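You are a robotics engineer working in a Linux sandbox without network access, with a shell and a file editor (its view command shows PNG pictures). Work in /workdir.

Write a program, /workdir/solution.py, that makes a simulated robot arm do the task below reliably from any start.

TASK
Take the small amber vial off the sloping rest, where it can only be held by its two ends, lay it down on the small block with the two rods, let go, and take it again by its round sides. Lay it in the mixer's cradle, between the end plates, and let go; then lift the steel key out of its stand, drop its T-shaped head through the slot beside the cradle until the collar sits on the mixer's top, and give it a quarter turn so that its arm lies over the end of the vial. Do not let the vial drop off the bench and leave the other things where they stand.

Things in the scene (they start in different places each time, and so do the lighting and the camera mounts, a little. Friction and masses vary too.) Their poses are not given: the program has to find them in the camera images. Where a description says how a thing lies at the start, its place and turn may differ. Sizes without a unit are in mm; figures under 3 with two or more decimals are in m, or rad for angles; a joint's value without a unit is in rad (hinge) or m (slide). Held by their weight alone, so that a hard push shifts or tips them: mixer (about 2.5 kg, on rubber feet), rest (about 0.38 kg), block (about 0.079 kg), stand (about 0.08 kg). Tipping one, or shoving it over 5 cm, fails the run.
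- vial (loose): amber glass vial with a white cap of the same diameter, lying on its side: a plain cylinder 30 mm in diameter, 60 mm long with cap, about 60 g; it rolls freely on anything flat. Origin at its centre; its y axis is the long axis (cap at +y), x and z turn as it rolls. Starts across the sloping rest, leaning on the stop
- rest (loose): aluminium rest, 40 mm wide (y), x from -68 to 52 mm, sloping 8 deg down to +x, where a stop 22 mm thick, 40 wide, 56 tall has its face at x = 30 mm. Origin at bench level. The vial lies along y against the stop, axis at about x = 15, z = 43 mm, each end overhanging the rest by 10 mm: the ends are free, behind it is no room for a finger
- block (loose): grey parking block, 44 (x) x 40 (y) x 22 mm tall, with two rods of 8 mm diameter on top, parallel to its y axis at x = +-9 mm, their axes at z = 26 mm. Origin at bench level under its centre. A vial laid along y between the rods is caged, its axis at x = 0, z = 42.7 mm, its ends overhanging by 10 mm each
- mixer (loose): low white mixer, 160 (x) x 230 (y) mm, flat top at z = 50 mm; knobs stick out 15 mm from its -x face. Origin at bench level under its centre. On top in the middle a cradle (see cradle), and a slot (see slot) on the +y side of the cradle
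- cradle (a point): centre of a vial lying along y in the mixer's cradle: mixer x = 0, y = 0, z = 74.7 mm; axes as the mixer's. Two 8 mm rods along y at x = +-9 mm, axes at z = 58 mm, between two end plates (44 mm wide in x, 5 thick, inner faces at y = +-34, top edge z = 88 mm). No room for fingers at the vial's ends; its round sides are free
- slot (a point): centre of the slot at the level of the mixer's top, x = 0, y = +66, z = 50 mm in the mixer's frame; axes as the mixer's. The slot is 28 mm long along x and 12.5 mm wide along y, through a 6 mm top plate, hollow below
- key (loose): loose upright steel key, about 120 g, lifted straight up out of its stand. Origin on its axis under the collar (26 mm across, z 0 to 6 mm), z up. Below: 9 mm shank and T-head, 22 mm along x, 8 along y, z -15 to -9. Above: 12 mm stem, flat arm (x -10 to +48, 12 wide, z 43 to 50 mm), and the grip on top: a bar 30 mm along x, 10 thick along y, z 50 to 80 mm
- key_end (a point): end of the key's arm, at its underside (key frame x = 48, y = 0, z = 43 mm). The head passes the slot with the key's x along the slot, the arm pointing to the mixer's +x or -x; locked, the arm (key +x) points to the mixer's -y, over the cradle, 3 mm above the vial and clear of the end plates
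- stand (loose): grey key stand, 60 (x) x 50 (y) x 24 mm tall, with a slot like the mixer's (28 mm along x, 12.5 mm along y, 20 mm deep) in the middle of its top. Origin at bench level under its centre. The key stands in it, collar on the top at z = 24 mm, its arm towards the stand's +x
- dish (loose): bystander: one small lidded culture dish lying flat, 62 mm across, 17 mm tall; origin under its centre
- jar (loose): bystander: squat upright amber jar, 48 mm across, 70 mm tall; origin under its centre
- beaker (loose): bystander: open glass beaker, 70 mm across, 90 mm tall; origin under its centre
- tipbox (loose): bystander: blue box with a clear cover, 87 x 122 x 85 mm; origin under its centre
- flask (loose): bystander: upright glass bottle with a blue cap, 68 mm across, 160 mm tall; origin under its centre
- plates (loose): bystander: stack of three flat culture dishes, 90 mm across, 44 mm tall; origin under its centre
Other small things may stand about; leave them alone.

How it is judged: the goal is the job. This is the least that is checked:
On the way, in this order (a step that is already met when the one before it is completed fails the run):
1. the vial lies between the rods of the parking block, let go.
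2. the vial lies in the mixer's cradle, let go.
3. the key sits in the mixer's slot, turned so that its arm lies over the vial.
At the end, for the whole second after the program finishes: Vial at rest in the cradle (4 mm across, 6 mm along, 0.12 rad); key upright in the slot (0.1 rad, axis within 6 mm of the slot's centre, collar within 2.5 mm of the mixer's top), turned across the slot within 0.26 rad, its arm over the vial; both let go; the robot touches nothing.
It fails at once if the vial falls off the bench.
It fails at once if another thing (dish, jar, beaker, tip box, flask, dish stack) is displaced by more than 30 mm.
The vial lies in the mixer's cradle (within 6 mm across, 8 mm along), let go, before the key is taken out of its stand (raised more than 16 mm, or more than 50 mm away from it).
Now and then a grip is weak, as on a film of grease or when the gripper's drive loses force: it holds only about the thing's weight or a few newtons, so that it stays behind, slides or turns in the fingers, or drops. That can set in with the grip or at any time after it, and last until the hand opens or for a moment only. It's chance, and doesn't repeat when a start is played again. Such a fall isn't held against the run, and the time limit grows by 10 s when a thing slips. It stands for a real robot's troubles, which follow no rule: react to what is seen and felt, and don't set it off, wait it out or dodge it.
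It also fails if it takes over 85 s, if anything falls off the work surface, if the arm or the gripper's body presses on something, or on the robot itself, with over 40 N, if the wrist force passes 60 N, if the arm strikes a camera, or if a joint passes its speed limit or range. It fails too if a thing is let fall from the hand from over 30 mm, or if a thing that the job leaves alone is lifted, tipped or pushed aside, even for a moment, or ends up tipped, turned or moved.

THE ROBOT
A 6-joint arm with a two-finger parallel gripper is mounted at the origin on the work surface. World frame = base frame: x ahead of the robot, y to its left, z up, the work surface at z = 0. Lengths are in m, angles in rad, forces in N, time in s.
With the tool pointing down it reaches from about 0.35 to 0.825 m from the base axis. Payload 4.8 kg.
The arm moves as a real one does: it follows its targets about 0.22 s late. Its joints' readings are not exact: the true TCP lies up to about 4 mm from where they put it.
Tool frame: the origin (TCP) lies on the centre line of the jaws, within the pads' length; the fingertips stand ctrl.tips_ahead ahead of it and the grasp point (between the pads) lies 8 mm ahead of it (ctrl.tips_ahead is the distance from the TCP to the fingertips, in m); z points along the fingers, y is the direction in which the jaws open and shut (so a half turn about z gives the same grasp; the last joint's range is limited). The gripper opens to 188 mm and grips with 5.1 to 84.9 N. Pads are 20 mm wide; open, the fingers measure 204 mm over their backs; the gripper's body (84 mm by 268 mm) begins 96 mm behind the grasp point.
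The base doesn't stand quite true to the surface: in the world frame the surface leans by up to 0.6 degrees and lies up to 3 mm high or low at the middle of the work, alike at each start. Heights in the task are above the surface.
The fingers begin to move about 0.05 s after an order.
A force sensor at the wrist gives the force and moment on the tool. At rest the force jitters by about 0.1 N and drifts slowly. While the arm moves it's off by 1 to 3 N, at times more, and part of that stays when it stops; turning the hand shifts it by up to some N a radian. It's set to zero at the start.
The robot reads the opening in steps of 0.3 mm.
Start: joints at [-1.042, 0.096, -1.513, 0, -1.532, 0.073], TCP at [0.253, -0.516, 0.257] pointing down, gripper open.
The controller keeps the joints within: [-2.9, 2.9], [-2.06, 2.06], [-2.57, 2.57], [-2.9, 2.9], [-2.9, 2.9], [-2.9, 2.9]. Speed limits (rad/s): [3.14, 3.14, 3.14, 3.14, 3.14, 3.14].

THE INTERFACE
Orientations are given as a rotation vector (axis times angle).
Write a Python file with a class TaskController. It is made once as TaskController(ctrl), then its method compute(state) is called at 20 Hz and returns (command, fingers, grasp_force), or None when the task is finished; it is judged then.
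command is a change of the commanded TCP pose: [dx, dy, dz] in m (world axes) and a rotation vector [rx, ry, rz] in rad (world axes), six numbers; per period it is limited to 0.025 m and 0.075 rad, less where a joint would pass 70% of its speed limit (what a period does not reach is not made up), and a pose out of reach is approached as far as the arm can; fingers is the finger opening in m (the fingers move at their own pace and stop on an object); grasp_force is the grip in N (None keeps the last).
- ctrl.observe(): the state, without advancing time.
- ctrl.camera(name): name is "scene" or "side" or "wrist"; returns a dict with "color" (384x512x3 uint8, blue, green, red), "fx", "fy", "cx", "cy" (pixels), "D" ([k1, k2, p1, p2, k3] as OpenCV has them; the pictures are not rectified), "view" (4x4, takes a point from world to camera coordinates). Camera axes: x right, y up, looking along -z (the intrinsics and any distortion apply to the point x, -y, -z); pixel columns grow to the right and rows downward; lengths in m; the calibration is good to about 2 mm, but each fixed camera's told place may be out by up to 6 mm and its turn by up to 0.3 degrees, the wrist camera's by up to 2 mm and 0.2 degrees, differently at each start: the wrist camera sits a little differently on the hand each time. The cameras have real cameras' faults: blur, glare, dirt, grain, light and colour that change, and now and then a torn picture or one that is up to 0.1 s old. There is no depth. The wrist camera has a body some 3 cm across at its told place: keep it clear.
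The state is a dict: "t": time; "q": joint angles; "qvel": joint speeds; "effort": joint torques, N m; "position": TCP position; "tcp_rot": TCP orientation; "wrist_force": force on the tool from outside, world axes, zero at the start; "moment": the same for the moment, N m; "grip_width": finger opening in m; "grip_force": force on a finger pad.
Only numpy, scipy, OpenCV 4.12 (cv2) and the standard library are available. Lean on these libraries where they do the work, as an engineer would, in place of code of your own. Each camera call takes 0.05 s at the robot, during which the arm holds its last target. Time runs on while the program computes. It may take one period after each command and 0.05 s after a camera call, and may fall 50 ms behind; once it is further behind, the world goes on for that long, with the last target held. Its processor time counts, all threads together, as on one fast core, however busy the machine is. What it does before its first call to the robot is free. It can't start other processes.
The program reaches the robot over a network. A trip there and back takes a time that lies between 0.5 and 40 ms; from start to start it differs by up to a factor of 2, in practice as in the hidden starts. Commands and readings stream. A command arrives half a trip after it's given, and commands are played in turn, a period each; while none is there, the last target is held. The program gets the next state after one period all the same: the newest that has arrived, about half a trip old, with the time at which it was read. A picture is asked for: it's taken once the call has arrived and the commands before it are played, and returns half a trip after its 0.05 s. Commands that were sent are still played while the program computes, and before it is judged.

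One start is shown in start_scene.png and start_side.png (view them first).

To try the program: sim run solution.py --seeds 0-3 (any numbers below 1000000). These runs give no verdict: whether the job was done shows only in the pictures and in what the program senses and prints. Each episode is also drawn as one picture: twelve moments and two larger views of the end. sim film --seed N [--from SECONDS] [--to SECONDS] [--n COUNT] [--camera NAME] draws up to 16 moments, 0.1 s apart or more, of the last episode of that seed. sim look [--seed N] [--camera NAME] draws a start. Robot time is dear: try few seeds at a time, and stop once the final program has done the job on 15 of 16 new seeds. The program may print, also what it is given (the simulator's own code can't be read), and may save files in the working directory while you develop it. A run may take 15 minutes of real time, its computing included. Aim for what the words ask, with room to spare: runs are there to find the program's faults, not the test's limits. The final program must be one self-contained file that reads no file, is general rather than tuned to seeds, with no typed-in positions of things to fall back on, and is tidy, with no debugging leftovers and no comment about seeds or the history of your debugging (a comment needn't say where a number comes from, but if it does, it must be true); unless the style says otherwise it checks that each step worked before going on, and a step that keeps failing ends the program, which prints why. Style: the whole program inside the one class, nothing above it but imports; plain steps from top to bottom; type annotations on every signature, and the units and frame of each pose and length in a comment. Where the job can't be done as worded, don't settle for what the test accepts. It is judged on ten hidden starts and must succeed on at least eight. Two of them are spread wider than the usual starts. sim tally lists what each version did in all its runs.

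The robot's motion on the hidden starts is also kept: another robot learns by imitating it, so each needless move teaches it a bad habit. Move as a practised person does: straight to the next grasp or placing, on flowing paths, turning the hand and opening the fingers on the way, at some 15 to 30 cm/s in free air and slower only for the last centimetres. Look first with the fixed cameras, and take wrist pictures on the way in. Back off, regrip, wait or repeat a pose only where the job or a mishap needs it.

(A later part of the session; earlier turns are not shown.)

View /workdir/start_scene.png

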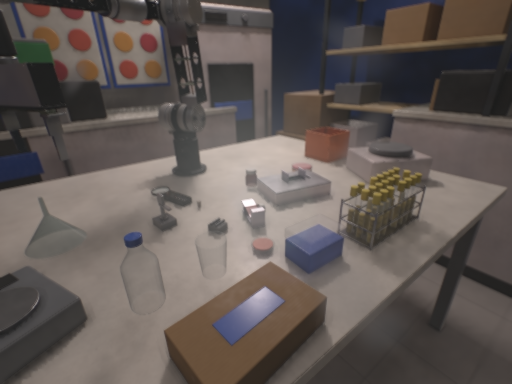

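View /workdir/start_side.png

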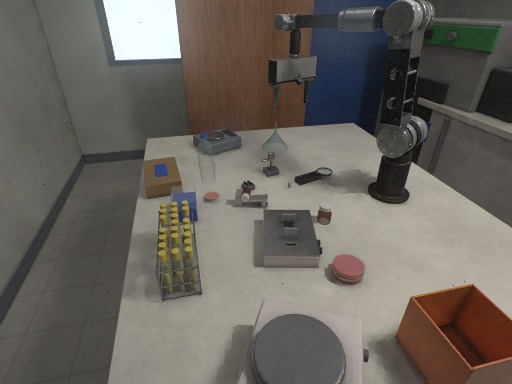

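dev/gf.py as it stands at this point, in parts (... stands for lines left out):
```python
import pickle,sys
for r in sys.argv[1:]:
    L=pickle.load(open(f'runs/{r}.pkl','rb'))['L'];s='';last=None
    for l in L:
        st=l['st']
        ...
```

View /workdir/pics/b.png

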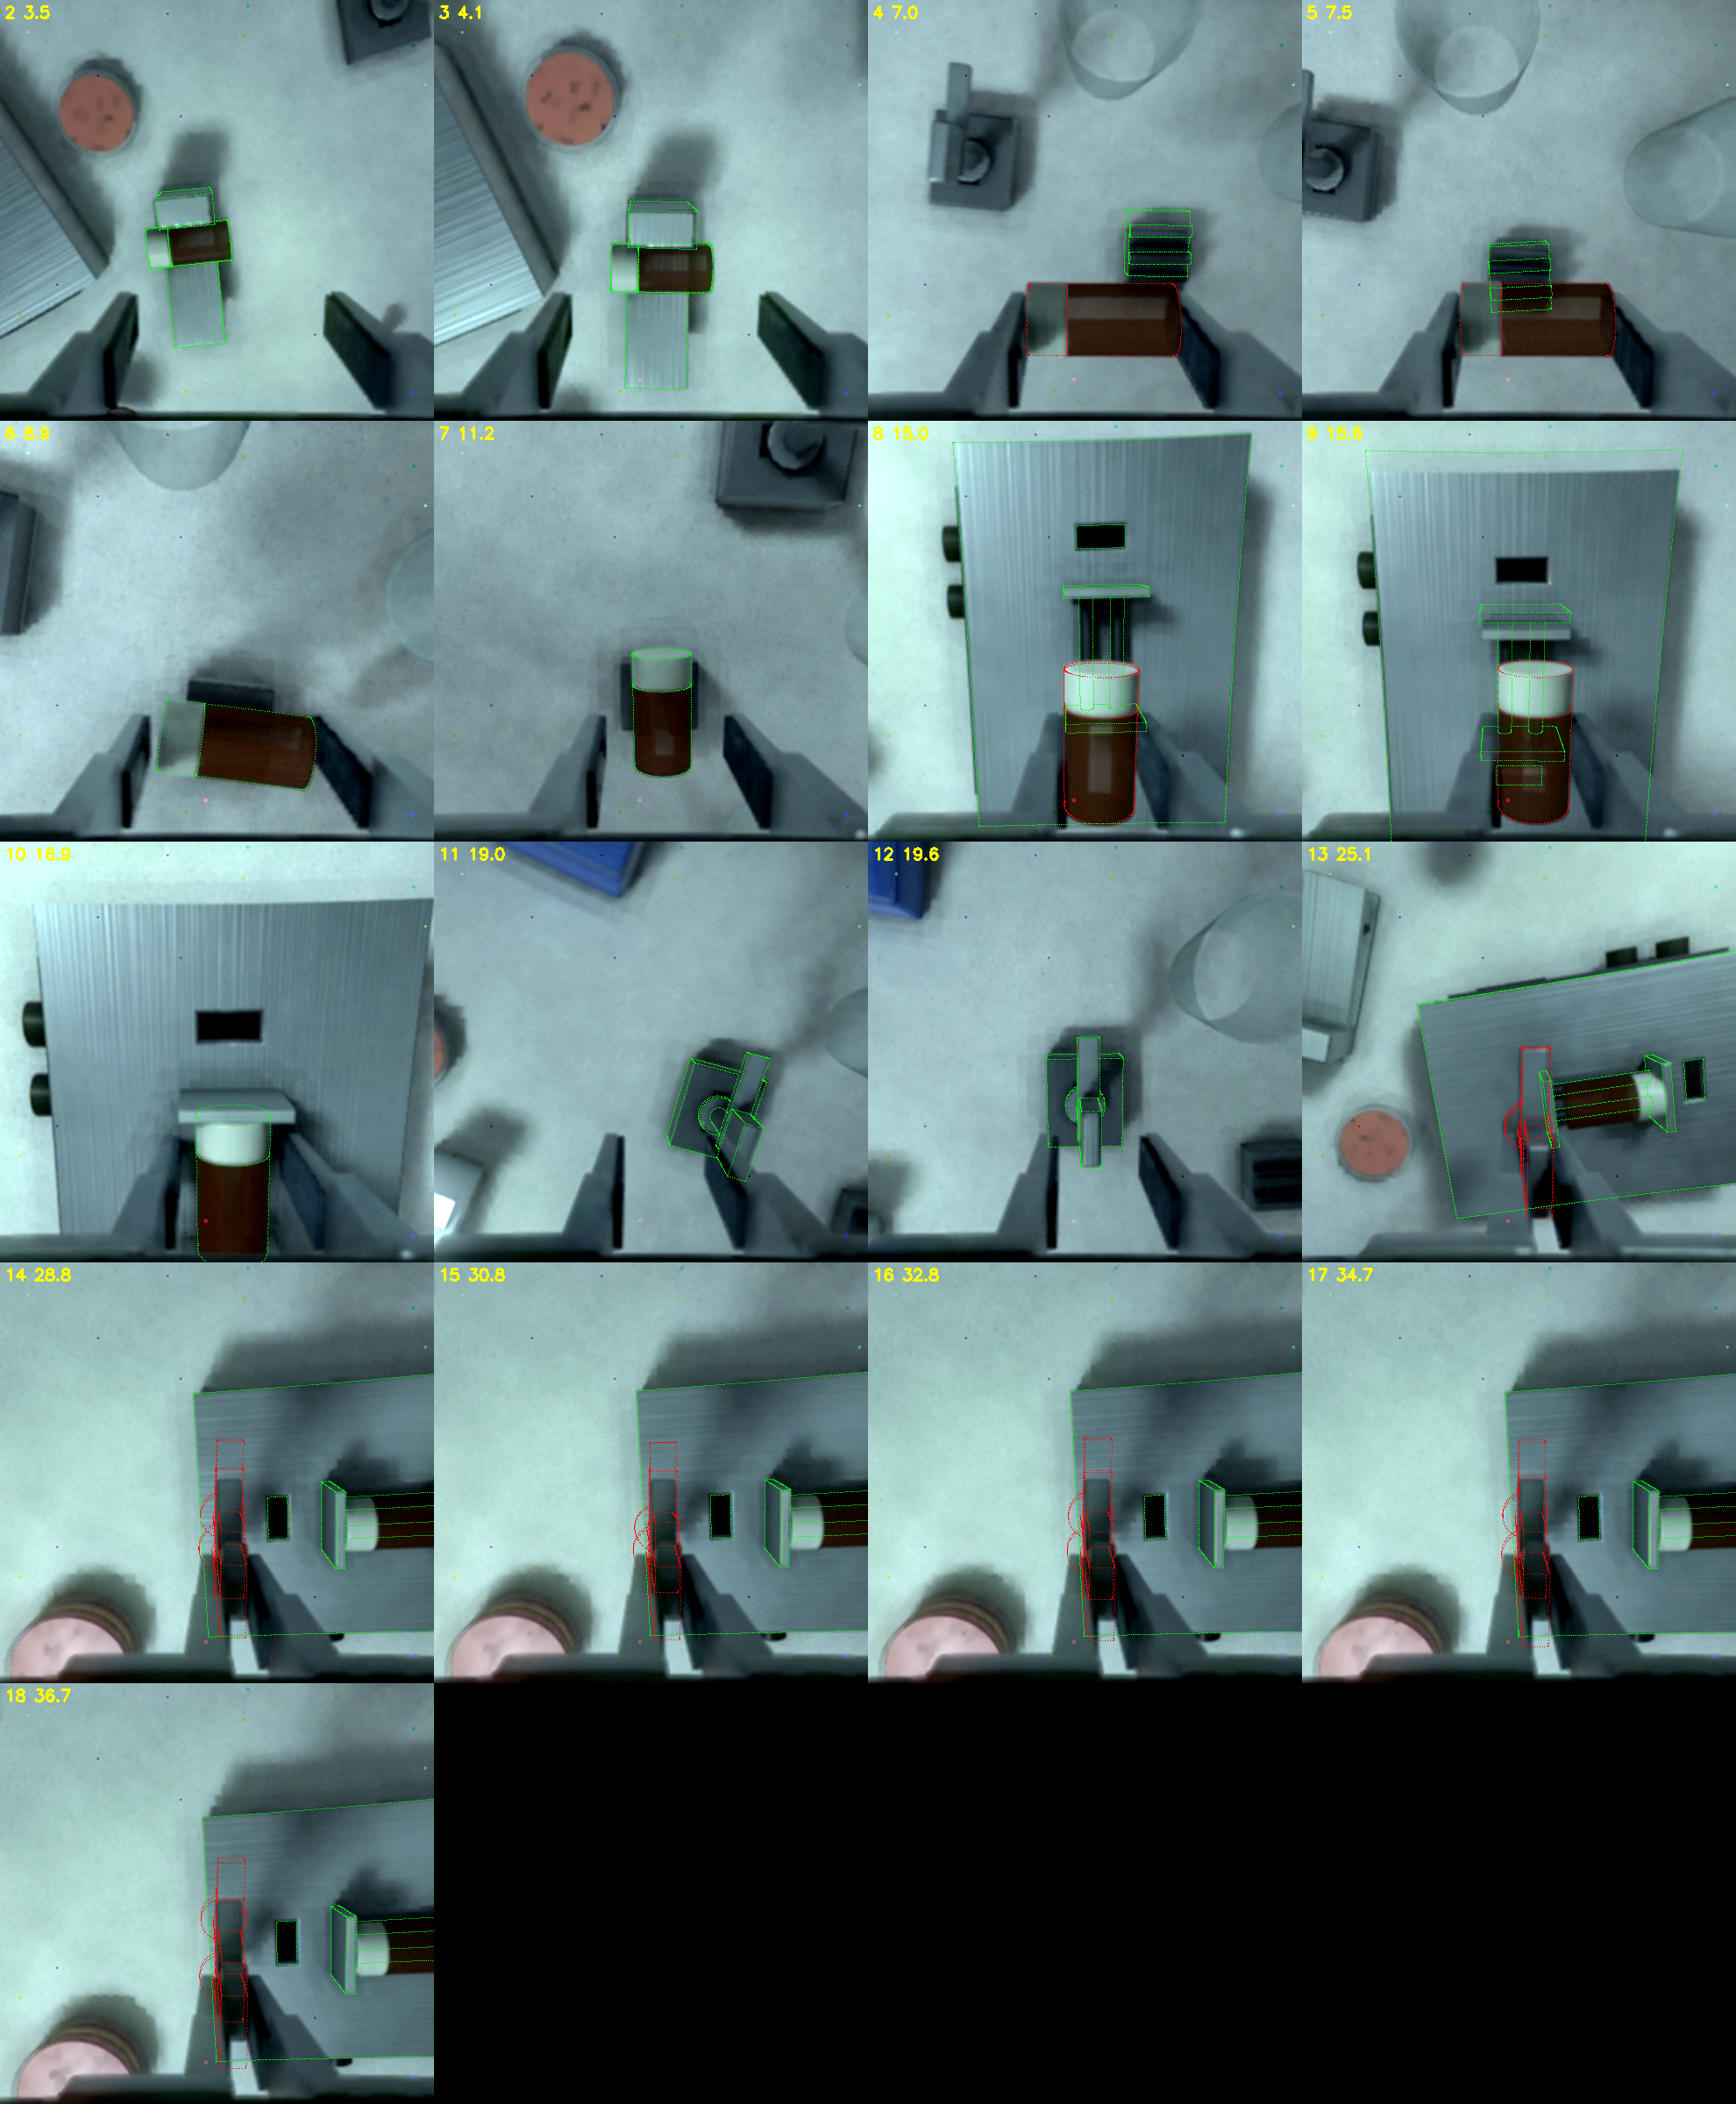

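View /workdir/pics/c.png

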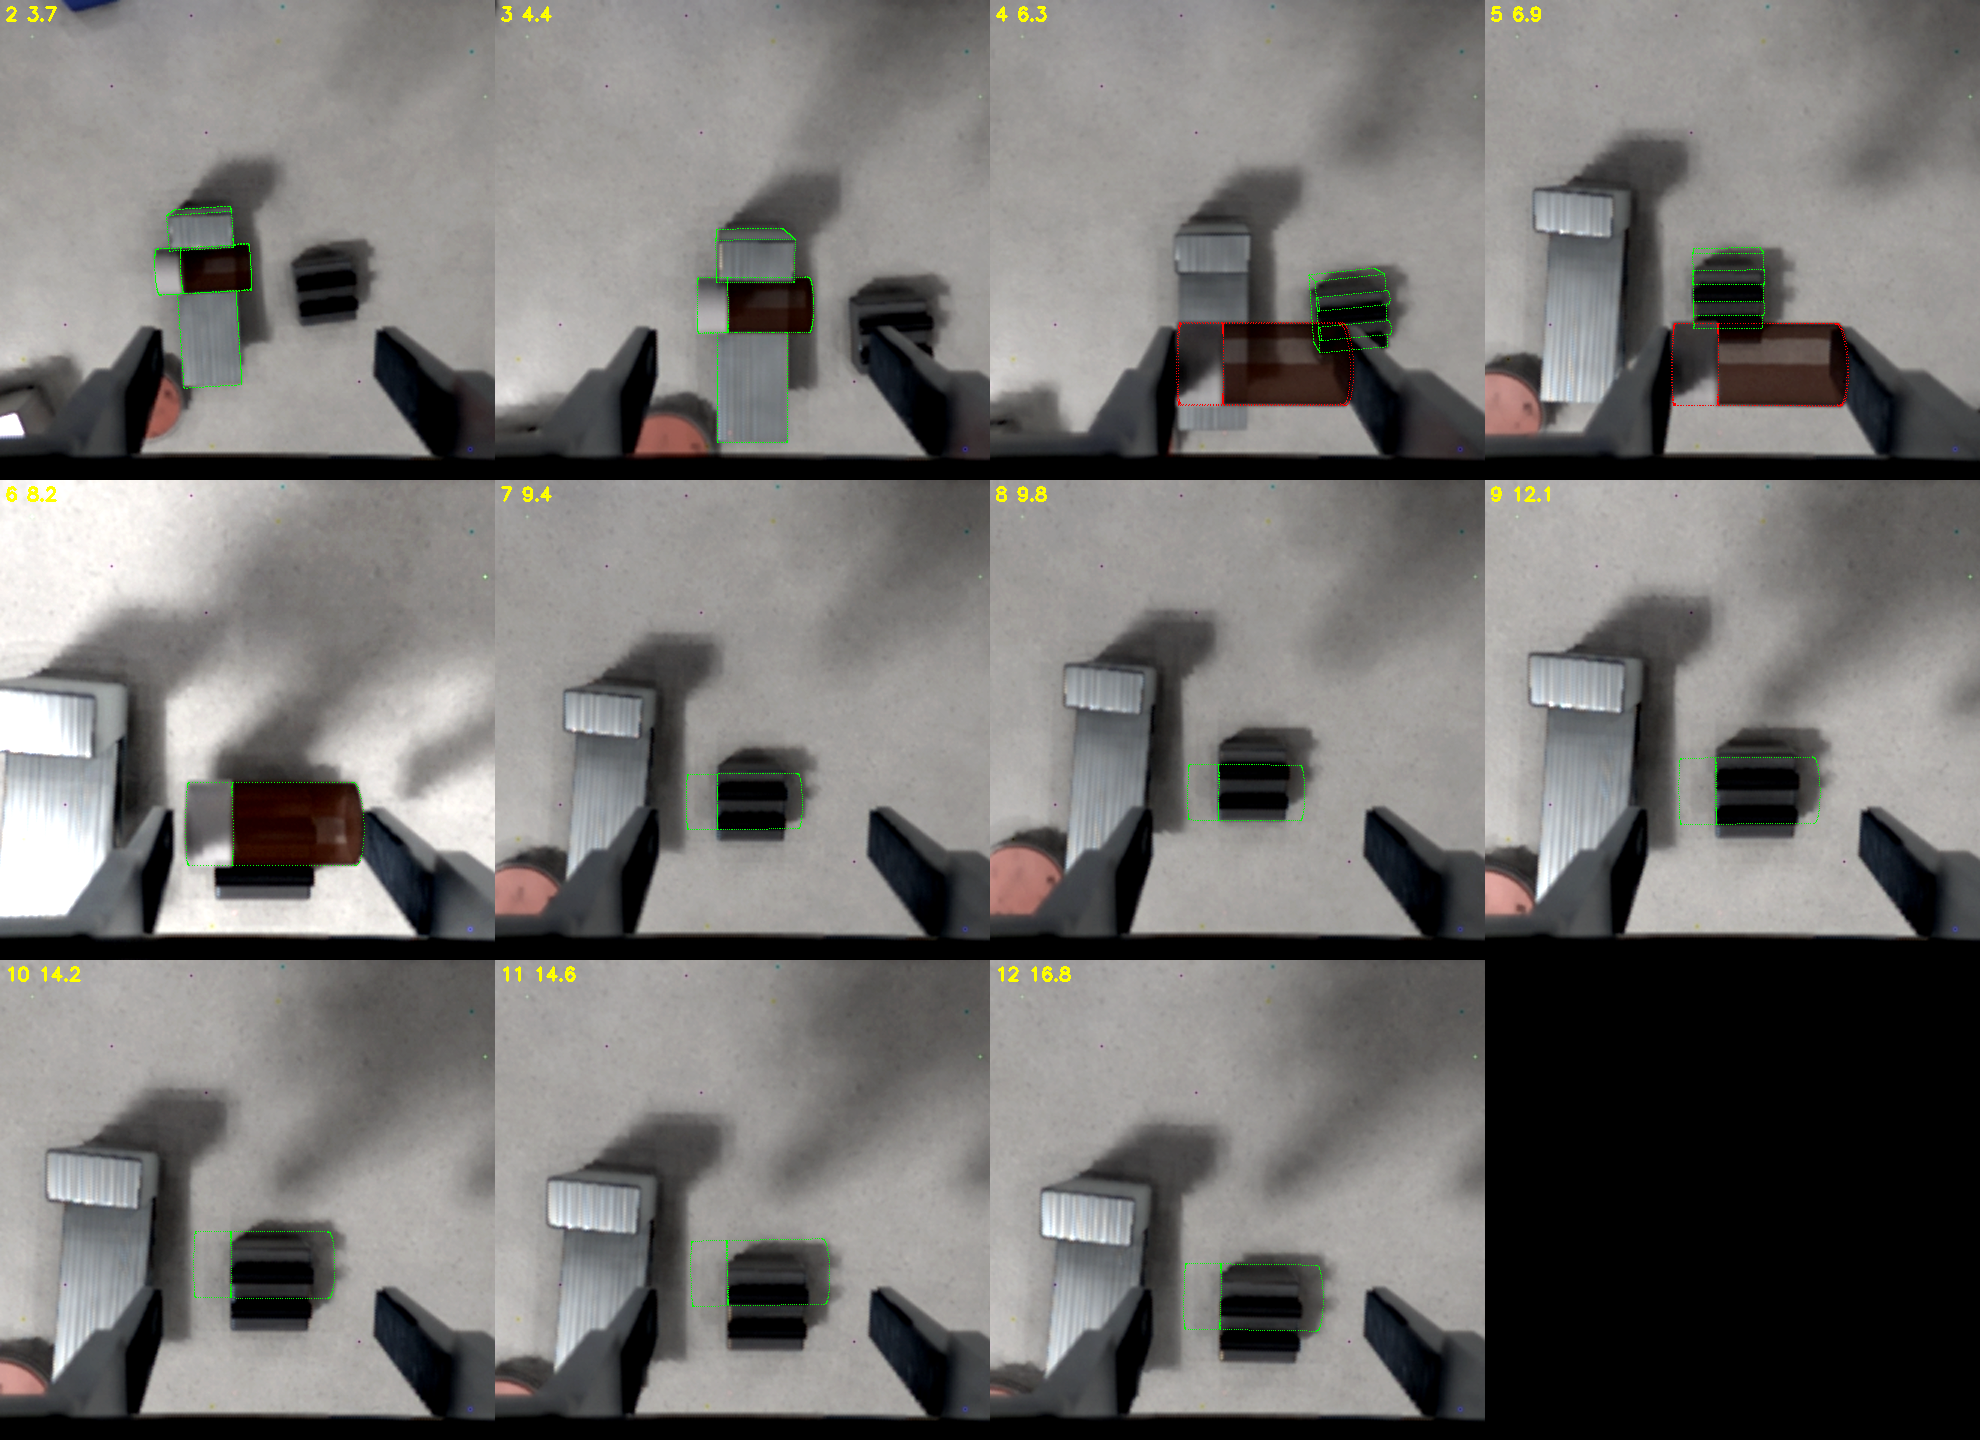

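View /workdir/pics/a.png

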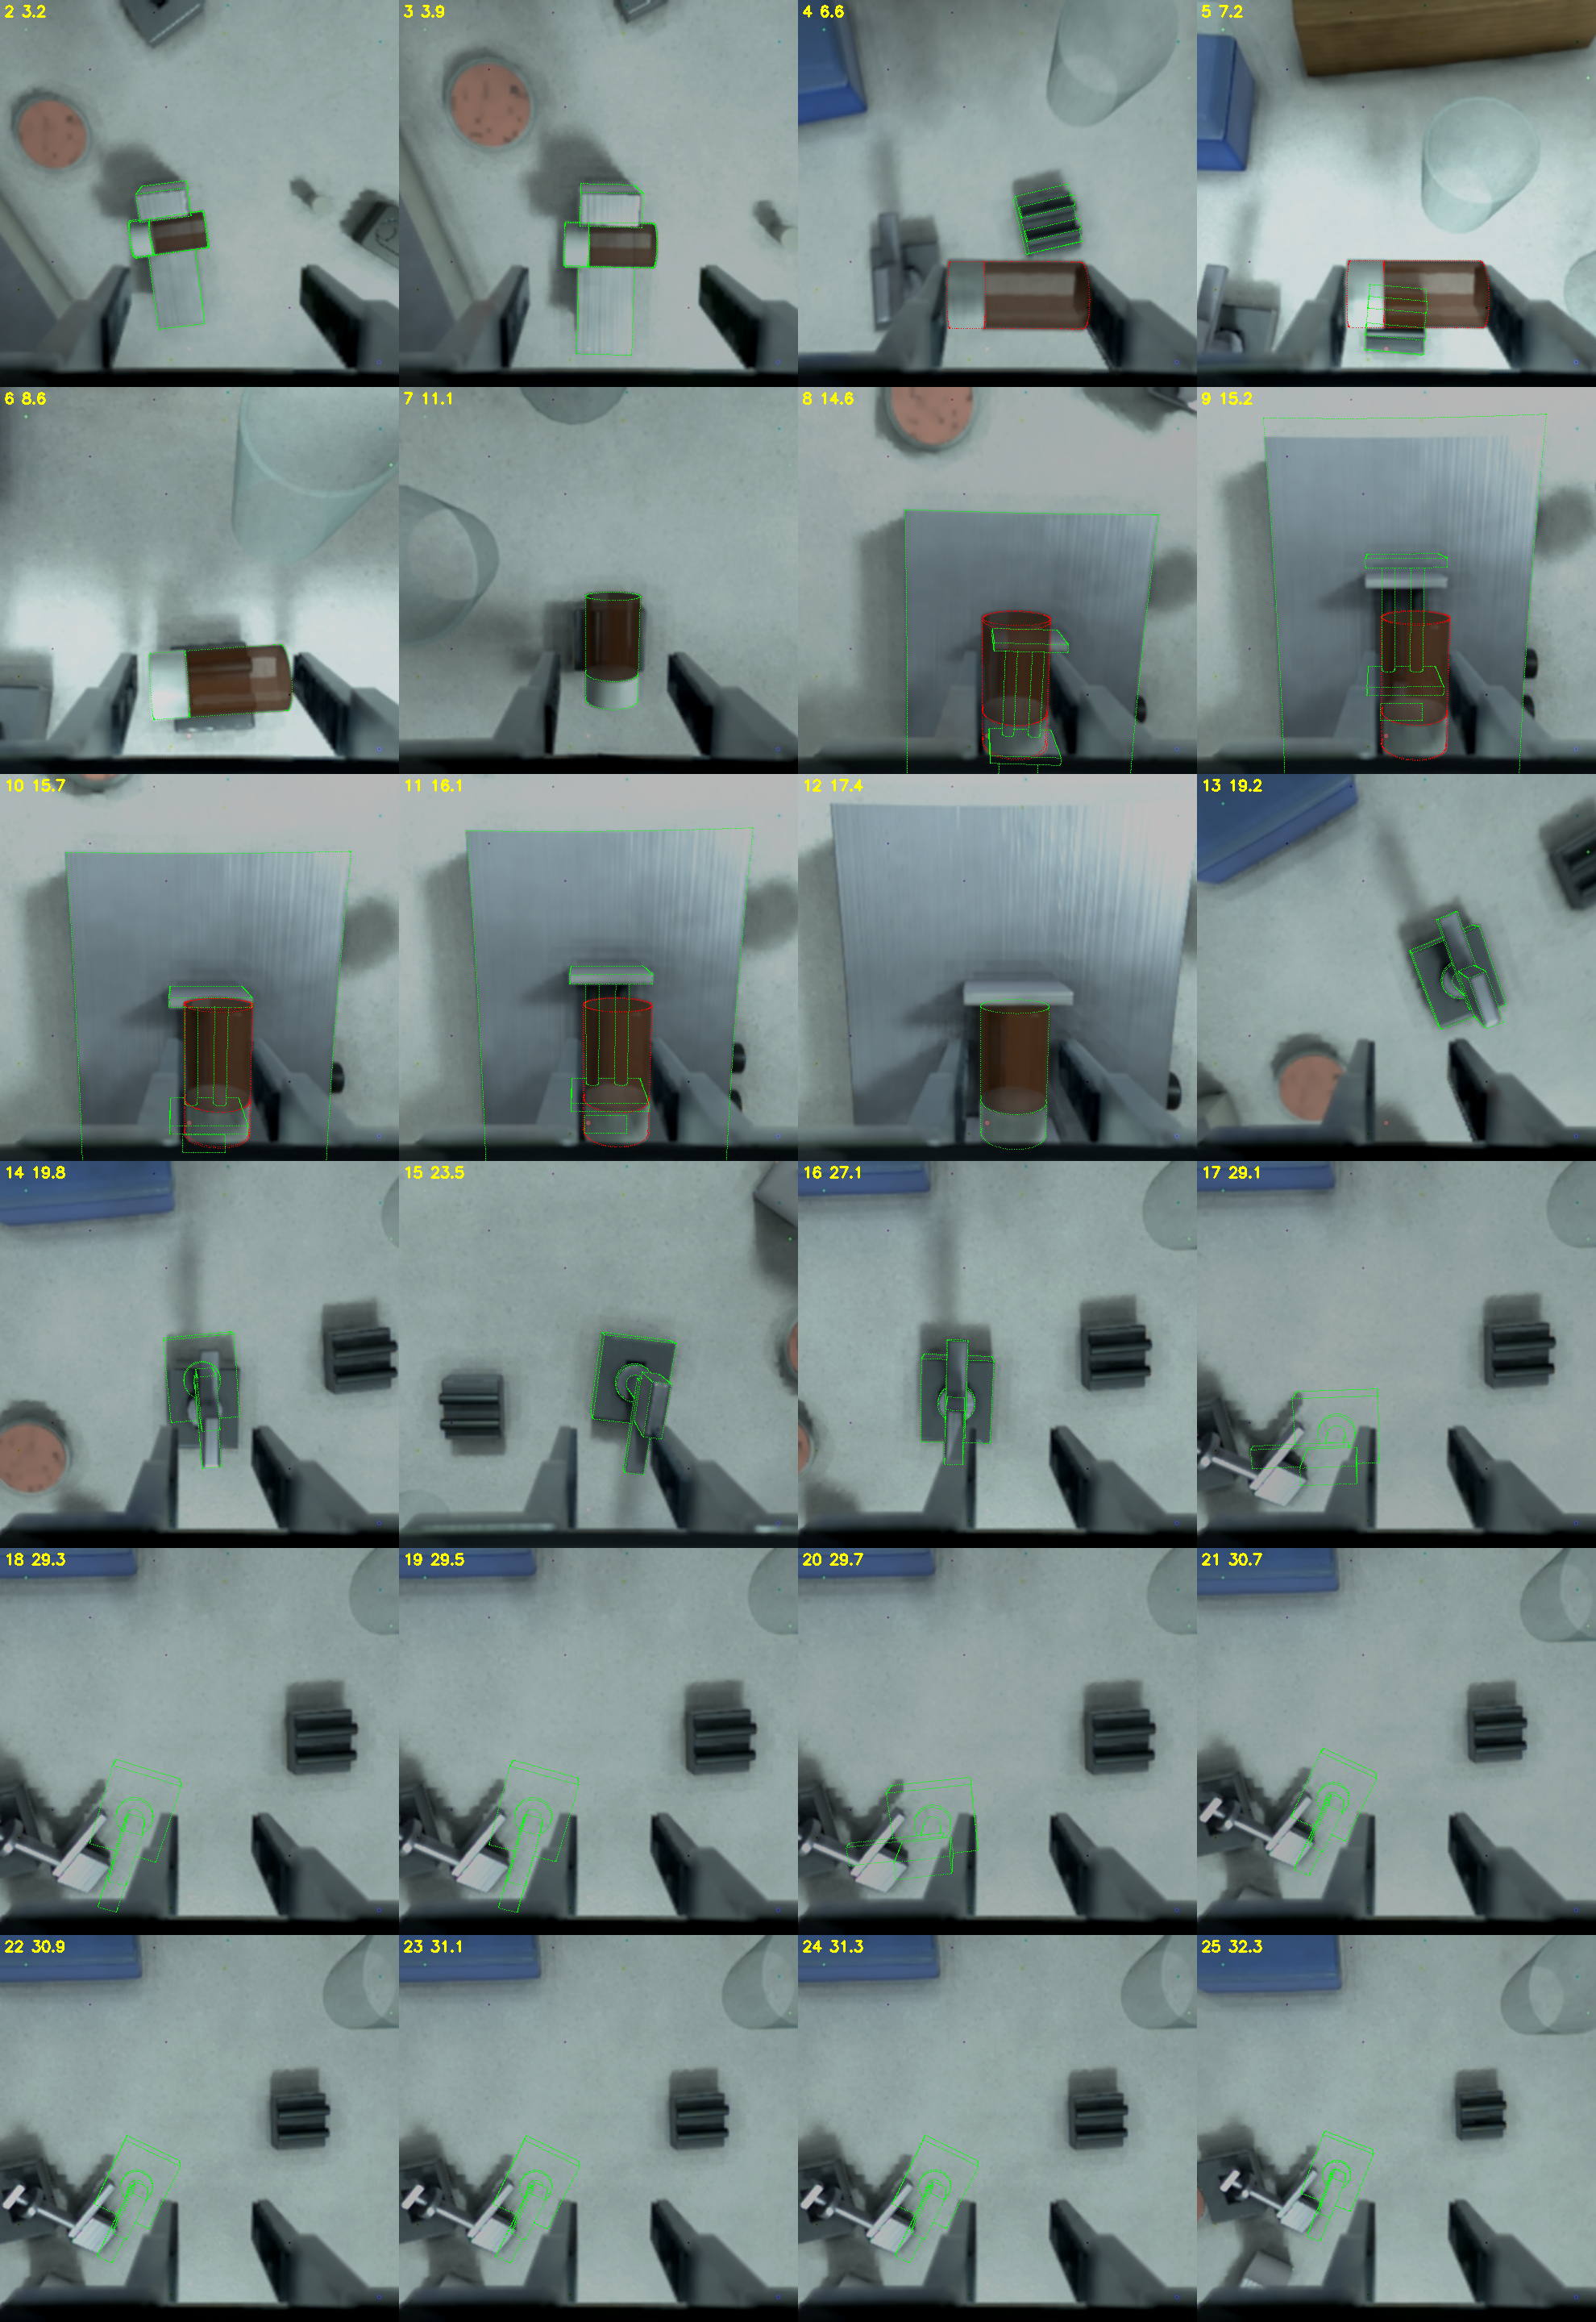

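```bash
cd /workdir; python3 - <<'E'
s=open('solution.py').read()
def rep(a,b):
    global s
    assert a in s,a
    s=s.replace(a,b)
def between(a,b,new):
    global s
    i=s.index(a);j=s.index(b,i)
    s=s[:i]+new+s[j:]
between("    def _sight(self","    # ------------------------------------------------------------------ pictures",'''    def _sight(self, picture: dict, name: str) -> bool:
        """Measure a thing that is not held in a wrist picture, near where it is believed to be."""
        radius, height_spread, least_quality, other_turns = self.SIGHTING[name]
        steps = np.arange(-7, 8) * 0.002  # m
        shifts = np.array([(x, y, 0) for x in steps for y in steps])  # m, world
        lean = 0.005 if name == "mixer" else 0.0
        spread = (0.003, 0.003, height_spread, lean, lean, 0.1)
        believed = self._pose(*self.poses[name][:3, 3], self._yaw(self.poses[name]))
        found = []
        for turn in (0.0, *other_turns):
            turned = np.array([believed @ self._pose(0, 0, 0, turn + step / radius) for step in steps])
            for start in self._scan(picture, name, turned, shifts):
                pose, quality = self._fit(picture, name, start, spread)
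                doubt = 0.05 * bool(turn) + 3 * np.linalg.norm((pose - believed)[:2, 3])
                found.append((quality - doubt, quality, pose))
            if max(quality for _, quality, _ in found) > 0.45:
                break
        _, self.quality, pose = max(found, key=lambda item: item[0])
        if self.quality < least_quality:
            return False
        self.poses[name] = pose
        return True

    def _sight_held(self, picture: dict) -> None:
        """Measure how the held thing sits between the pads, where it may have slid or turned, and mask it out."""
        hand, name = picture["hand"], self.held
        pose, quality = self._fit(picture, name, hand @ self.grip, (0.002, 0.002, 0.0002, 0, 0, 0), (6, 4, 2))
        self.grip[1, 3] = self._relative(hand, pose)[1, 3]
        pitches = np.arange(-6, 7) * 0.06 if self.held_width < 0.045 else np.zeros(1)
        turned = np.array([hand @ self._frame(np.r_[0, 0, 0, 0, pitch]) @ self.grip for pitch in pitches])
        shifts = np.mgrid[-8:9, 0:1, -6:1].reshape(3, -1).T * (0.0012, 0, 0.003) @ hand[:3, :3].T  # m, world
        spread = (0.002, 0.002, 0.002, *self.grip[1, :3] ** 2 * (0.04 if len(pitches) > 1 else 0.0))
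        quality += 0.08
        for start in self._scan(picture, name, turned, shifts):
            slid, slid_quality = self._fit(picture, name, start, spread)
            if slid_quality > quality:
                pose, quality = slid, slid_quality
        self.grip = self._relative(hand, pose)
        self._screen(picture, self.shapes[name], pose)

    def _scan(self, picture: dict, name: str, turned: np.ndarray, shifts: np.ndarray) -> list:
        """The few poses, of `turned` (m, world) moved by `shifts` (m, world), whose outline best meets the edges."""
        middle = turned[len(turned) // 2]
        eye = self._apply(np.linalg.inv(middle), picture["eye"])  # m, thing's frame
        local, along, shade = self._outline(self.shapes[name], eye, 0.007 if name == "mixer" else 0.0035)
        points = local @ turned[:, :3, :3].swapaxes(1, 2) + turned[:, None, :3, 3]  # m, world
        pixels = self._project(picture, points)
        along = (self._project(picture, points + 1e-4 * along @ turned[:, :3, :3].swapaxes(1, 2)) - pixels) @ (1, 1j)
        across = (1j * along / (np.abs(along) + 1e-9) * np.where(shade, shade, 1)).astype(np.complex64)
        points = points[len(turned) // 2]
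        moves = self._project(picture, points + shifts[:, None]) - self._project(picture, points)
        columns, rows = np.round(pixels.clip(-40, (552, 424))).astype(np.int32).transpose(2, 0, 1) + 80
        cells = (rows * 672 + columns)[:, None] + np.round(moves).astype(np.int32) @ np.int32((1, 672))
        slope = picture["slopes"].take(cells, mode="clip") * across.conj()[:, None]
        edge = np.maximum(slope.real, np.where(shade, 0, -1).astype(np.float32)) ** 2 - 0.3 * slope.imag**2
        score = edge.sum(axis=2) / (picture["clear"].take(cells, mode="clip").sum(axis=2) + 0.25 * len(local))
        best = []
        for _ in range(3):
            i, j = np.unravel_index(score.argmax(), score.shape)
            best.append(self._pose(*shifts[j]) @ turned[i])
            score[max(i - 2, 0) : i + 3, np.linalg.norm(shifts - shifts[j], axis=1) < 0.005] = -1
        return best

''')
between("    # For measuring with","    # Evidence maps of",'''    # For measuring with the wrist camera: radius (m), doubt about the height (m), least share of the outline
    # that must be confirmed, and the turns (rad) by which the fixed cameras may have been deceived.
    SIGHTING = {
        "vial": (0.05, 0.001, 0.35, ()),
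        "rest": (0.06, 0.002, 0.25, ()),
        "block": (0.03, 0.0005, 0.3, (np.pi / 2,)),
        "stand": (0.04, 0.002, 0.27, (np.pi,)),
        "mixer": (0.11, 0.002, 0.3, ()),
    }

''')
between("    def _picture(self","    @staticmethod\n    def _evidence",'''    def _picture(self, camera: str) -> dict:
        """Take a picture and add its eye point (m, world) and what the searches need of it."""
        return self._prepare(dict(self.ctrl.camera(camera)), camera == "wrist")

    def _prepare(self, picture: dict, wrist: bool) -> dict:
        picture.update(eye=np.linalg.inv(picture["view"])[:3, 3], scale=1.0)
        picture["root"] = np.sqrt(picture["color"].astype(np.float32) + 8)
        grey = cv2.GaussianBlur(2 * np.log(picture["root"][..., 1]), (0, 0), 1.2)
        gx, gy = cv2.Sobel(grey, -1, 1, 0, scale=1 / 8), cv2.Sobel(grey, -1, 0, 1, scale=1 / 8)
        power = gx * gx + gy * gy
        norm = np.sqrt(power + 0.4 * cv2.blur(power, (7, 7)) + 0.015**2 + 3 * np.median(power[::4, ::4]))
        # Both have a border of 80 pixels, so that outlines may run off the picture.
        picture["slopes"] = np.pad((gx + 1j * gy) / norm, 80)
        picture["clear"] = np.pad(np.ones((372, 500), np.uint8), 86)
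        if wrist:
            picture["hand"] = np.linalg.inv(self.mount @ picture["view"])  # m, world
            picture["clear"][80 + 305 :] = 0  # the gripper's body
            self._screen(picture, self._fingers(), picture["hand"])
        else:
            picture["maps"] = self._evidence(picture["color"], 1.0)
        return picture

    def _screen(self, picture: dict, shape: list, pose: np.ndarray) -> None:
        """Leave out of later measurements the pixels that a shape at `pose` (m, world) covers."""
        picture["clear"][80:-80, 80:-80][self._cover(picture, shape, pose, 5)] = 0
        picture["slopes"] *= picture["clear"]

    def _cover(self, picture: dict, shape: list, pose: np.ndarray, grow: int) -> np.ndarray:
        """Which pixels a shape at `pose` (m, world) covers, grown by a square of `grow` pixels."""
        mask = np.zeros(picture["color"].shape[:2], np.uint8)
        for part in shape:
            pixels = self._project(picture, self._apply(pose, part["edges"].reshape(-1, 3)))
            cv2.fillConvexPoly(mask, cv2.convexHull(np.round(pixels).astype(np.int32)), 1)
        return cv2.dilate(mask, np.ones((grow, grow))) > 0

''')
between("    def _mask(self","    def _busy_places",'')
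rep('''                self._mask(picture, self.shapes[name], self.poses[name])
''','''                picture["maps"][:, self._cover(picture, self.shapes[name], self.poses[name], 3)] = neutral[:, None]
''')
rep('''        # Half length and width of each''','''        neutral = np.array([0.15] * 8 + [0.5, 0.8, 0, 0, 0])  # evidence that speaks neither for nor against
        # Half length and width of each''')
rep("= (6, 4, 2)\n","= (4, 2)\n")
rep('''        image = np.sqrt(picture["color"].astype(np.float32) + 8)
''','')
rep("local, along = self._outline(self.shapes[name], eye, 0.004","local, along, shade = self._outline(self.shapes[name], eye, 0.004")
between('''            seen = (pixels > 6).all''','''            if seen.sum() < 20''','''            columns, rows = np.round(pixels.clip(0, (511, 383))).astype(int).T + 80
            seen = (picture["clear"][rows, columns] > 0) & (length > 0.03)
''')
rep("self._edges_across(image, pixels, along, across, reach)",'self._edges_across(picture["root"], pixels, along, shade[seen], reach)')
rep("along: np.ndarray, across: np.ndarray, reach","along: np.ndarray, shade: np.ndarray, reach")
rep("offsets[:, None] * across[:, None]","offsets[:, None] * (along[:, ::-1] * (-1, 1))[:, None]")
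rep('''        slope = np.linalg.norm(profile[:, 4:] - profile[:, :-4], axis=2)
''','''        change = profile[:, 4:] - profile[:, :-4]
        slope = np.linalg.norm(change, axis=2) * np.where(change.sum(axis=2) * shade[:, None] < 0, 0.2, 1)
''')
rep("points, along = self._outline(self.shapes[name], eye, 0.002)","points, along, _ = self._outline(self.shapes[name], eye, 0.002)")
between("    def _outline(self","    # ------------------------------------------------------------------ geometry",'''    def _outline(self, shape: list, eye: np.ndarray, spacing: float) -> tuple[np.ndarray, np.ndarray, np.ndarray]:
        """Points `spacing` m apart on the edges seen from `eye`, and their directions (m, thing's frame).

        The third result tells on which side of each the picture is lighter: 1 right, -1 left, 0 unknown.
        """
        edges = [part["edges"] for part in shape]
        for k, part in enumerate(shape):
            if part["round"]:
                centre, axis, radius, half = part["round"]
                out = eye - centre - axis * ((eye - centre) @ axis)
                distance = np.linalg.norm(out)
                cos = min(radius / distance, 1.0)
                out, aside = out / distance * cos, np.cross(axis, out) / distance * np.sqrt(1 - cos**2)
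                sides = [[centre + radius * (out + s * aside) + e * half * axis for e in (-1, 1)] for s in (-1, 1)]
                edges[k] = np.vstack([edges[k], sides])
        owners = np.repeat(np.arange(len(shape)), [len(own) for own in edges])
        edges = np.vstack(edges)
        spans = edges[:, 1] - edges[:, 0]
        lengths = np.linalg.norm(spans, axis=1)
        ends = np.cumsum(lengths)
        marks = np.arange(spacing / 2, ends[-1], spacing)
        index = np.searchsorted(ends, marks)
        along = spans[index] / lengths[index, None]
        points = edges[index, 1] - along * (ends[index] - marks)[:, None]
        seen = ~self._crossed(shape, points, eye).any(axis=1)
        points, along, owners = points[seen], along[seen], owners[index[seen]]
        right = np.cross(points - eye, along)
        right *= 0.001 / (np.linalg.norm(right, axis=1, keepdims=True) + 1e-12)
        inside = [self._crossed(shape, 2 * (points + side * right) - eye, eye)[np.arange(len(points)), owners] for side in (-1, 1)]
        dark = np.array([part["dark"] for part in shape])[owners]
        return points, along, (inside[0].astype(int) - inside[1]) * dark

    @staticmethod
    def _crossed(shape: list, points: np.ndarray, eye: np.ndarray) -> np.ndarray:
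        """Which parts of a shape (columns) lie between `eye` and each of `points` (m, the shape's frame)."""
        planes = np.vstack([part["planes"] for part in shape])
        starts = np.cumsum([0] + [len(part["planes"]) for part in shape[:-1]])
        rate = (eye - points) @ planes[:, :3].T + 1e-12
        crossing = (planes[:, 3] - 3e-4 - points @ planes[:, :3].T) / rate
        enter = np.maximum.reduceat(np.where(rate < 0, crossing, 0), starts, axis=1)
        leave = np.minimum.reduceat(np.where(rate > 0, crossing, 1), starts, axis=1)
        return np.maximum(enter, 0) < leave

''')
rep("pitch: float = 0.0) -> dict","pitch: float = 0.0, dark: bool = False) -> dict")
rep('"round": None}','"round": None, "dark": dark}')
rep("radius: float, length: float) -> dict","radius: float, length: float, dark: bool = False) -> dict")
rep('"round": (centre, w, radius, half)}','"round": (centre, w, radius, half), "dark": dark}')
rep("cylinder((x, -8, z), 1, 15, 44)","cylinder((x, -8, z), 1, 15, 44, dark=True)")
rep("box((0, 0, 11), (44, 40, 22)), *(cylinder((x, 0, 26), 1, 4, 40)","box((0, 0, 11), (44, 40, 22), dark=True), *(cylinder((x, 0, 26), 1, 4, 40, dark=True)")
rep("box((0, 0, 12), (60, 50, 24))","box((0, 0, 12), (60, 50, 24), dark=True)")
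rep("box((0, 66, 50), (28, 12.5, 0))","box((0, 66, 49.5), (28, 12.5, 1), dark=True)")
rep("cylinder((x, 0, 58), 1, 4, 68)","cylinder((x, 0, 58), 1, 4, 68, dark=True)")
rep('''picture["screens"].append((self.shapes["key"], key))''','''self._screen(picture, self.shapes["key"], key)''')
open('solution.py','w').write(s)
E
cat > dev/bench.py <<'E'
import sys;sys.path.insert(0,'.')
import pickle,numpy as np,cv2,time
from solution import TaskController as T
np.set_printoptions(precision=1,suppress=True,linewidth=200)
v=T(None);rng=np.random.default_rng(0)
def prep(p):
    v.state=p['st'];v.mount=v._relative(p['hand'],np.linalg.inv(p['view']))
    return v._prepare({k:p[k] for k in ('color','fx','fy','cx','cy','D','view')},True)
truth={(5,'block'):(405.3,-167.4,-29),(8,'block'):(546.5,-66,-15.3),(6,'block'):(560.5,-318,1.4)}
if __name__=='__main__':
  for r in map(int,sys.argv[1:]):
    d=pickle.load(open(f'runs/{r}.pkl','rb'))
    for name in ('rest','block','stand','mixer'):
        F=[f for f in d['F'] if f['name']==name]
        if not F: continue
        P=max(F,key=lambda f:f['q'])['pose']
        if (r,name) in truth: x,y,a=truth[r,name];P=v._pose(x/1e3,y/1e3,0,np.radians(a))
        o=f'{r} {name:6s}'
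        for i in sorted({f['id'] for f in F})[:4]:
            p=d['P'][i];res=[]
            for k in range(4):
                t=time.process_time();pic=prep(p)
                if p['held']: v.held=p['held'];v.grip=p['grip'].copy();v.held_width=p['st']['grip_width'];v._sight_held(pic)
                dy={'block':.35,'stand':.2,'rest':.15,'mixer':.07}[name]
                v.poses[name]=v._pose(*(P[:2,3]+rng.uniform(-.009,.009,2)),0,v._yaw(P)+rng.uniform(-dy,dy)+(k==3)*{'block':np.pi/2,'stand':np.pi}.get(name,0))
                ok=v._sight(pic,name);t=time.process_time()-t
                Q=v.poses[name];a=np.degrees((v._yaw(Q)-v._yaw(P)+np.pi/2)%np.pi-np.pi/2 if name=='block' else (v._yaw(Q)-v._yaw(P)+np.pi)%(2*np.pi)-np.pi)
                res.append((np.linalg.norm((Q-P)[:2,3])*1e3 if ok else -1,abs(a) if ok else 0,v.quality))
            res=np.array(res);o+=f" | #{i} d{res[:,0].min():.1f}-{res[:,0].max():.1f} a{res[:,1].max():.1f} q{res[:,2].min():.2f} {t*1e3:.0f}ms"+' BAD'*int(res[:,0].max()>5.5 or res[:,1].max()>4)
        print(o)
E
export OMP_NUM_THREADS=1 OPENBLAS_NUM_THREADS=1; python3 dev/bench.py 2 4 5 6 7 8 9
```

```text
2 rest   | #2 d0.0-0.1 a0.0 q0.60 42ms | #3 d0.9-0.9 a0.9 q0.57 39ms
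2 block  | #4 d0.4-2.0 a0.5 q0.46 66ms | #5 d0.1-7.7 a89.7 q0.51 39ms BAD
2 stand  | #11 d-1.0-19.1 a1.6 q0.16 72ms BAD | #12 d-1.0-18.5 a1.0 q0.23 74ms BAD | #13 d18.6-18.9 a2.3 q0.30 81ms BAD | #14 d-1.0-18.6 a0.2 q0.23 81ms BAD
2 mixer  | #8 d1.2-1.2 a0.1 q0.69 54ms | #9 d0.1-0.1 a0.1 q0.64 50ms | #25 d2.2-2.4 a0.7 q0.42 74ms | #26 d2.1-2.2 a0.2 q0.59 61ms
4 rest   | #2 d0.9-1.0 a1.1 q0.56 50ms | #3 d0.1-0.1 a0.0 q0.59 50ms
4 block  | #4 d0.3-0.9 a0.5 q0.45 79ms | #5 d0.0-0.0 a0.1 q0.74 79ms
4 stand  | #11 d1.2-2.6 a179.5 q0.34 93ms BAD | #12 d0.1-0.2 a179.5 q0.34 91ms BAD
4 mixer  | #8 d1.7-1.7 a0.1 q0.67 60ms | #9 d0.0-0.0 a0.1 q0.64 53ms | #13 d2.3-2.4 a0.0 q0.45 61ms | #14 d2.3-2.3 a0.3 q0.62 59ms
5 rest   | #2 d0.0-0.1 a0.1 q0.39 39ms | #3 d0.8-0.9 a0.1 q0.38 41ms
5 block  | #4 d0.0-0.1 a0.6 q0.47 56ms | #5 d1.3-2.3 a1.1 q0.49 56ms | #6 d14.1-14.3 a1.4 q0.61 56ms BAD
6 rest   | #2 d0.0-0.0 a0.0 q0.54 37ms | #3 d0.1-0.2 a0.1 q0.45 44ms
6 block  | #4 d1.0-1.0 a1.0 q0.47 65ms | #5 d1.7-1.8 a0.8 q0.62 66ms
6 stand  | #11 d1.5-1.5 a0.5 q0.45 79ms | #12 d0.1-0.1 a0.1 q0.48 77ms
6 mixer  | #8 d3.6-3.6 a0.1 q0.54 59ms | #9 d5.2-5.2 a0.1 q0.61 52ms | #13 d6.4-6.4 a0.0 q0.53 71ms BAD | #14 d0.0-0.0 a0.0 q0.55 66ms
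7 rest   | #2 d0.3-0.6 a0.8 q0.57 57ms | #3 d0.0-0.1 a0.0 q0.64 62ms
7 block  | #4 d4.4-5.6 a7.2 q0.38 85ms BAD | #5 d0.2-0.3 a0.3 q0.49 98ms | #6 d0.2-0.3 a0.1 q0.59 99ms
7 stand  | #12 d0.1-0.5 a180.0 q0.52 63ms BAD | #13 d1.2-1.3 a0.6 q0.50 79ms
7 mixer  | #9 d3.4-3.4 a0.3 q0.50 53ms | #10 d3.7-3.7 a0.3 q0.46 53ms | #14 d0.8-0.8 a0.2 q0.57 66ms | #15 d4.2-4.2 a0.3 q0.48 60ms
8 rest   | #2 d0.4-0.4 a0.4 q0.60 37ms | #3 d0.1-0.2 a0.0 q0.60 41ms
8 block  | #4 d2.8-14.2 a2.3 q0.38 57ms BAD | #5 d2.0-16.6 a0.7 q0.50 56ms BAD
9 rest   | #2 d0.3-1.0 a1.9 q0.47 36ms | #3 d0.6-0.6 a0.0 q0.49 40ms
9 block  | #4 d7.7-7.8 a3.2 q0.42 59ms BAD | #5 d0.1-11.3 a85.6 q0.49 37ms BAD
9 stand  | #13 d-1.0-1.3 a177.9 q0.27 81ms BAD | #14 d0.1-1.1 a1.8 q0.34 93ms | #15 d3.1-3.1 a0.2 q0.48 94ms | #16 d1.0-4.3 a179.7 q0.48 41ms BAD
9 mixer  | #8 d0.0-0.1 a0.0 q0.65 50ms | #9 d1.3-1.4 a0.1 q0.51 56ms | #10 d1.6-1.6 a0.0 q0.52 51ms | #11 d0.6-0.6 a0.3 q0.55 47ms
```

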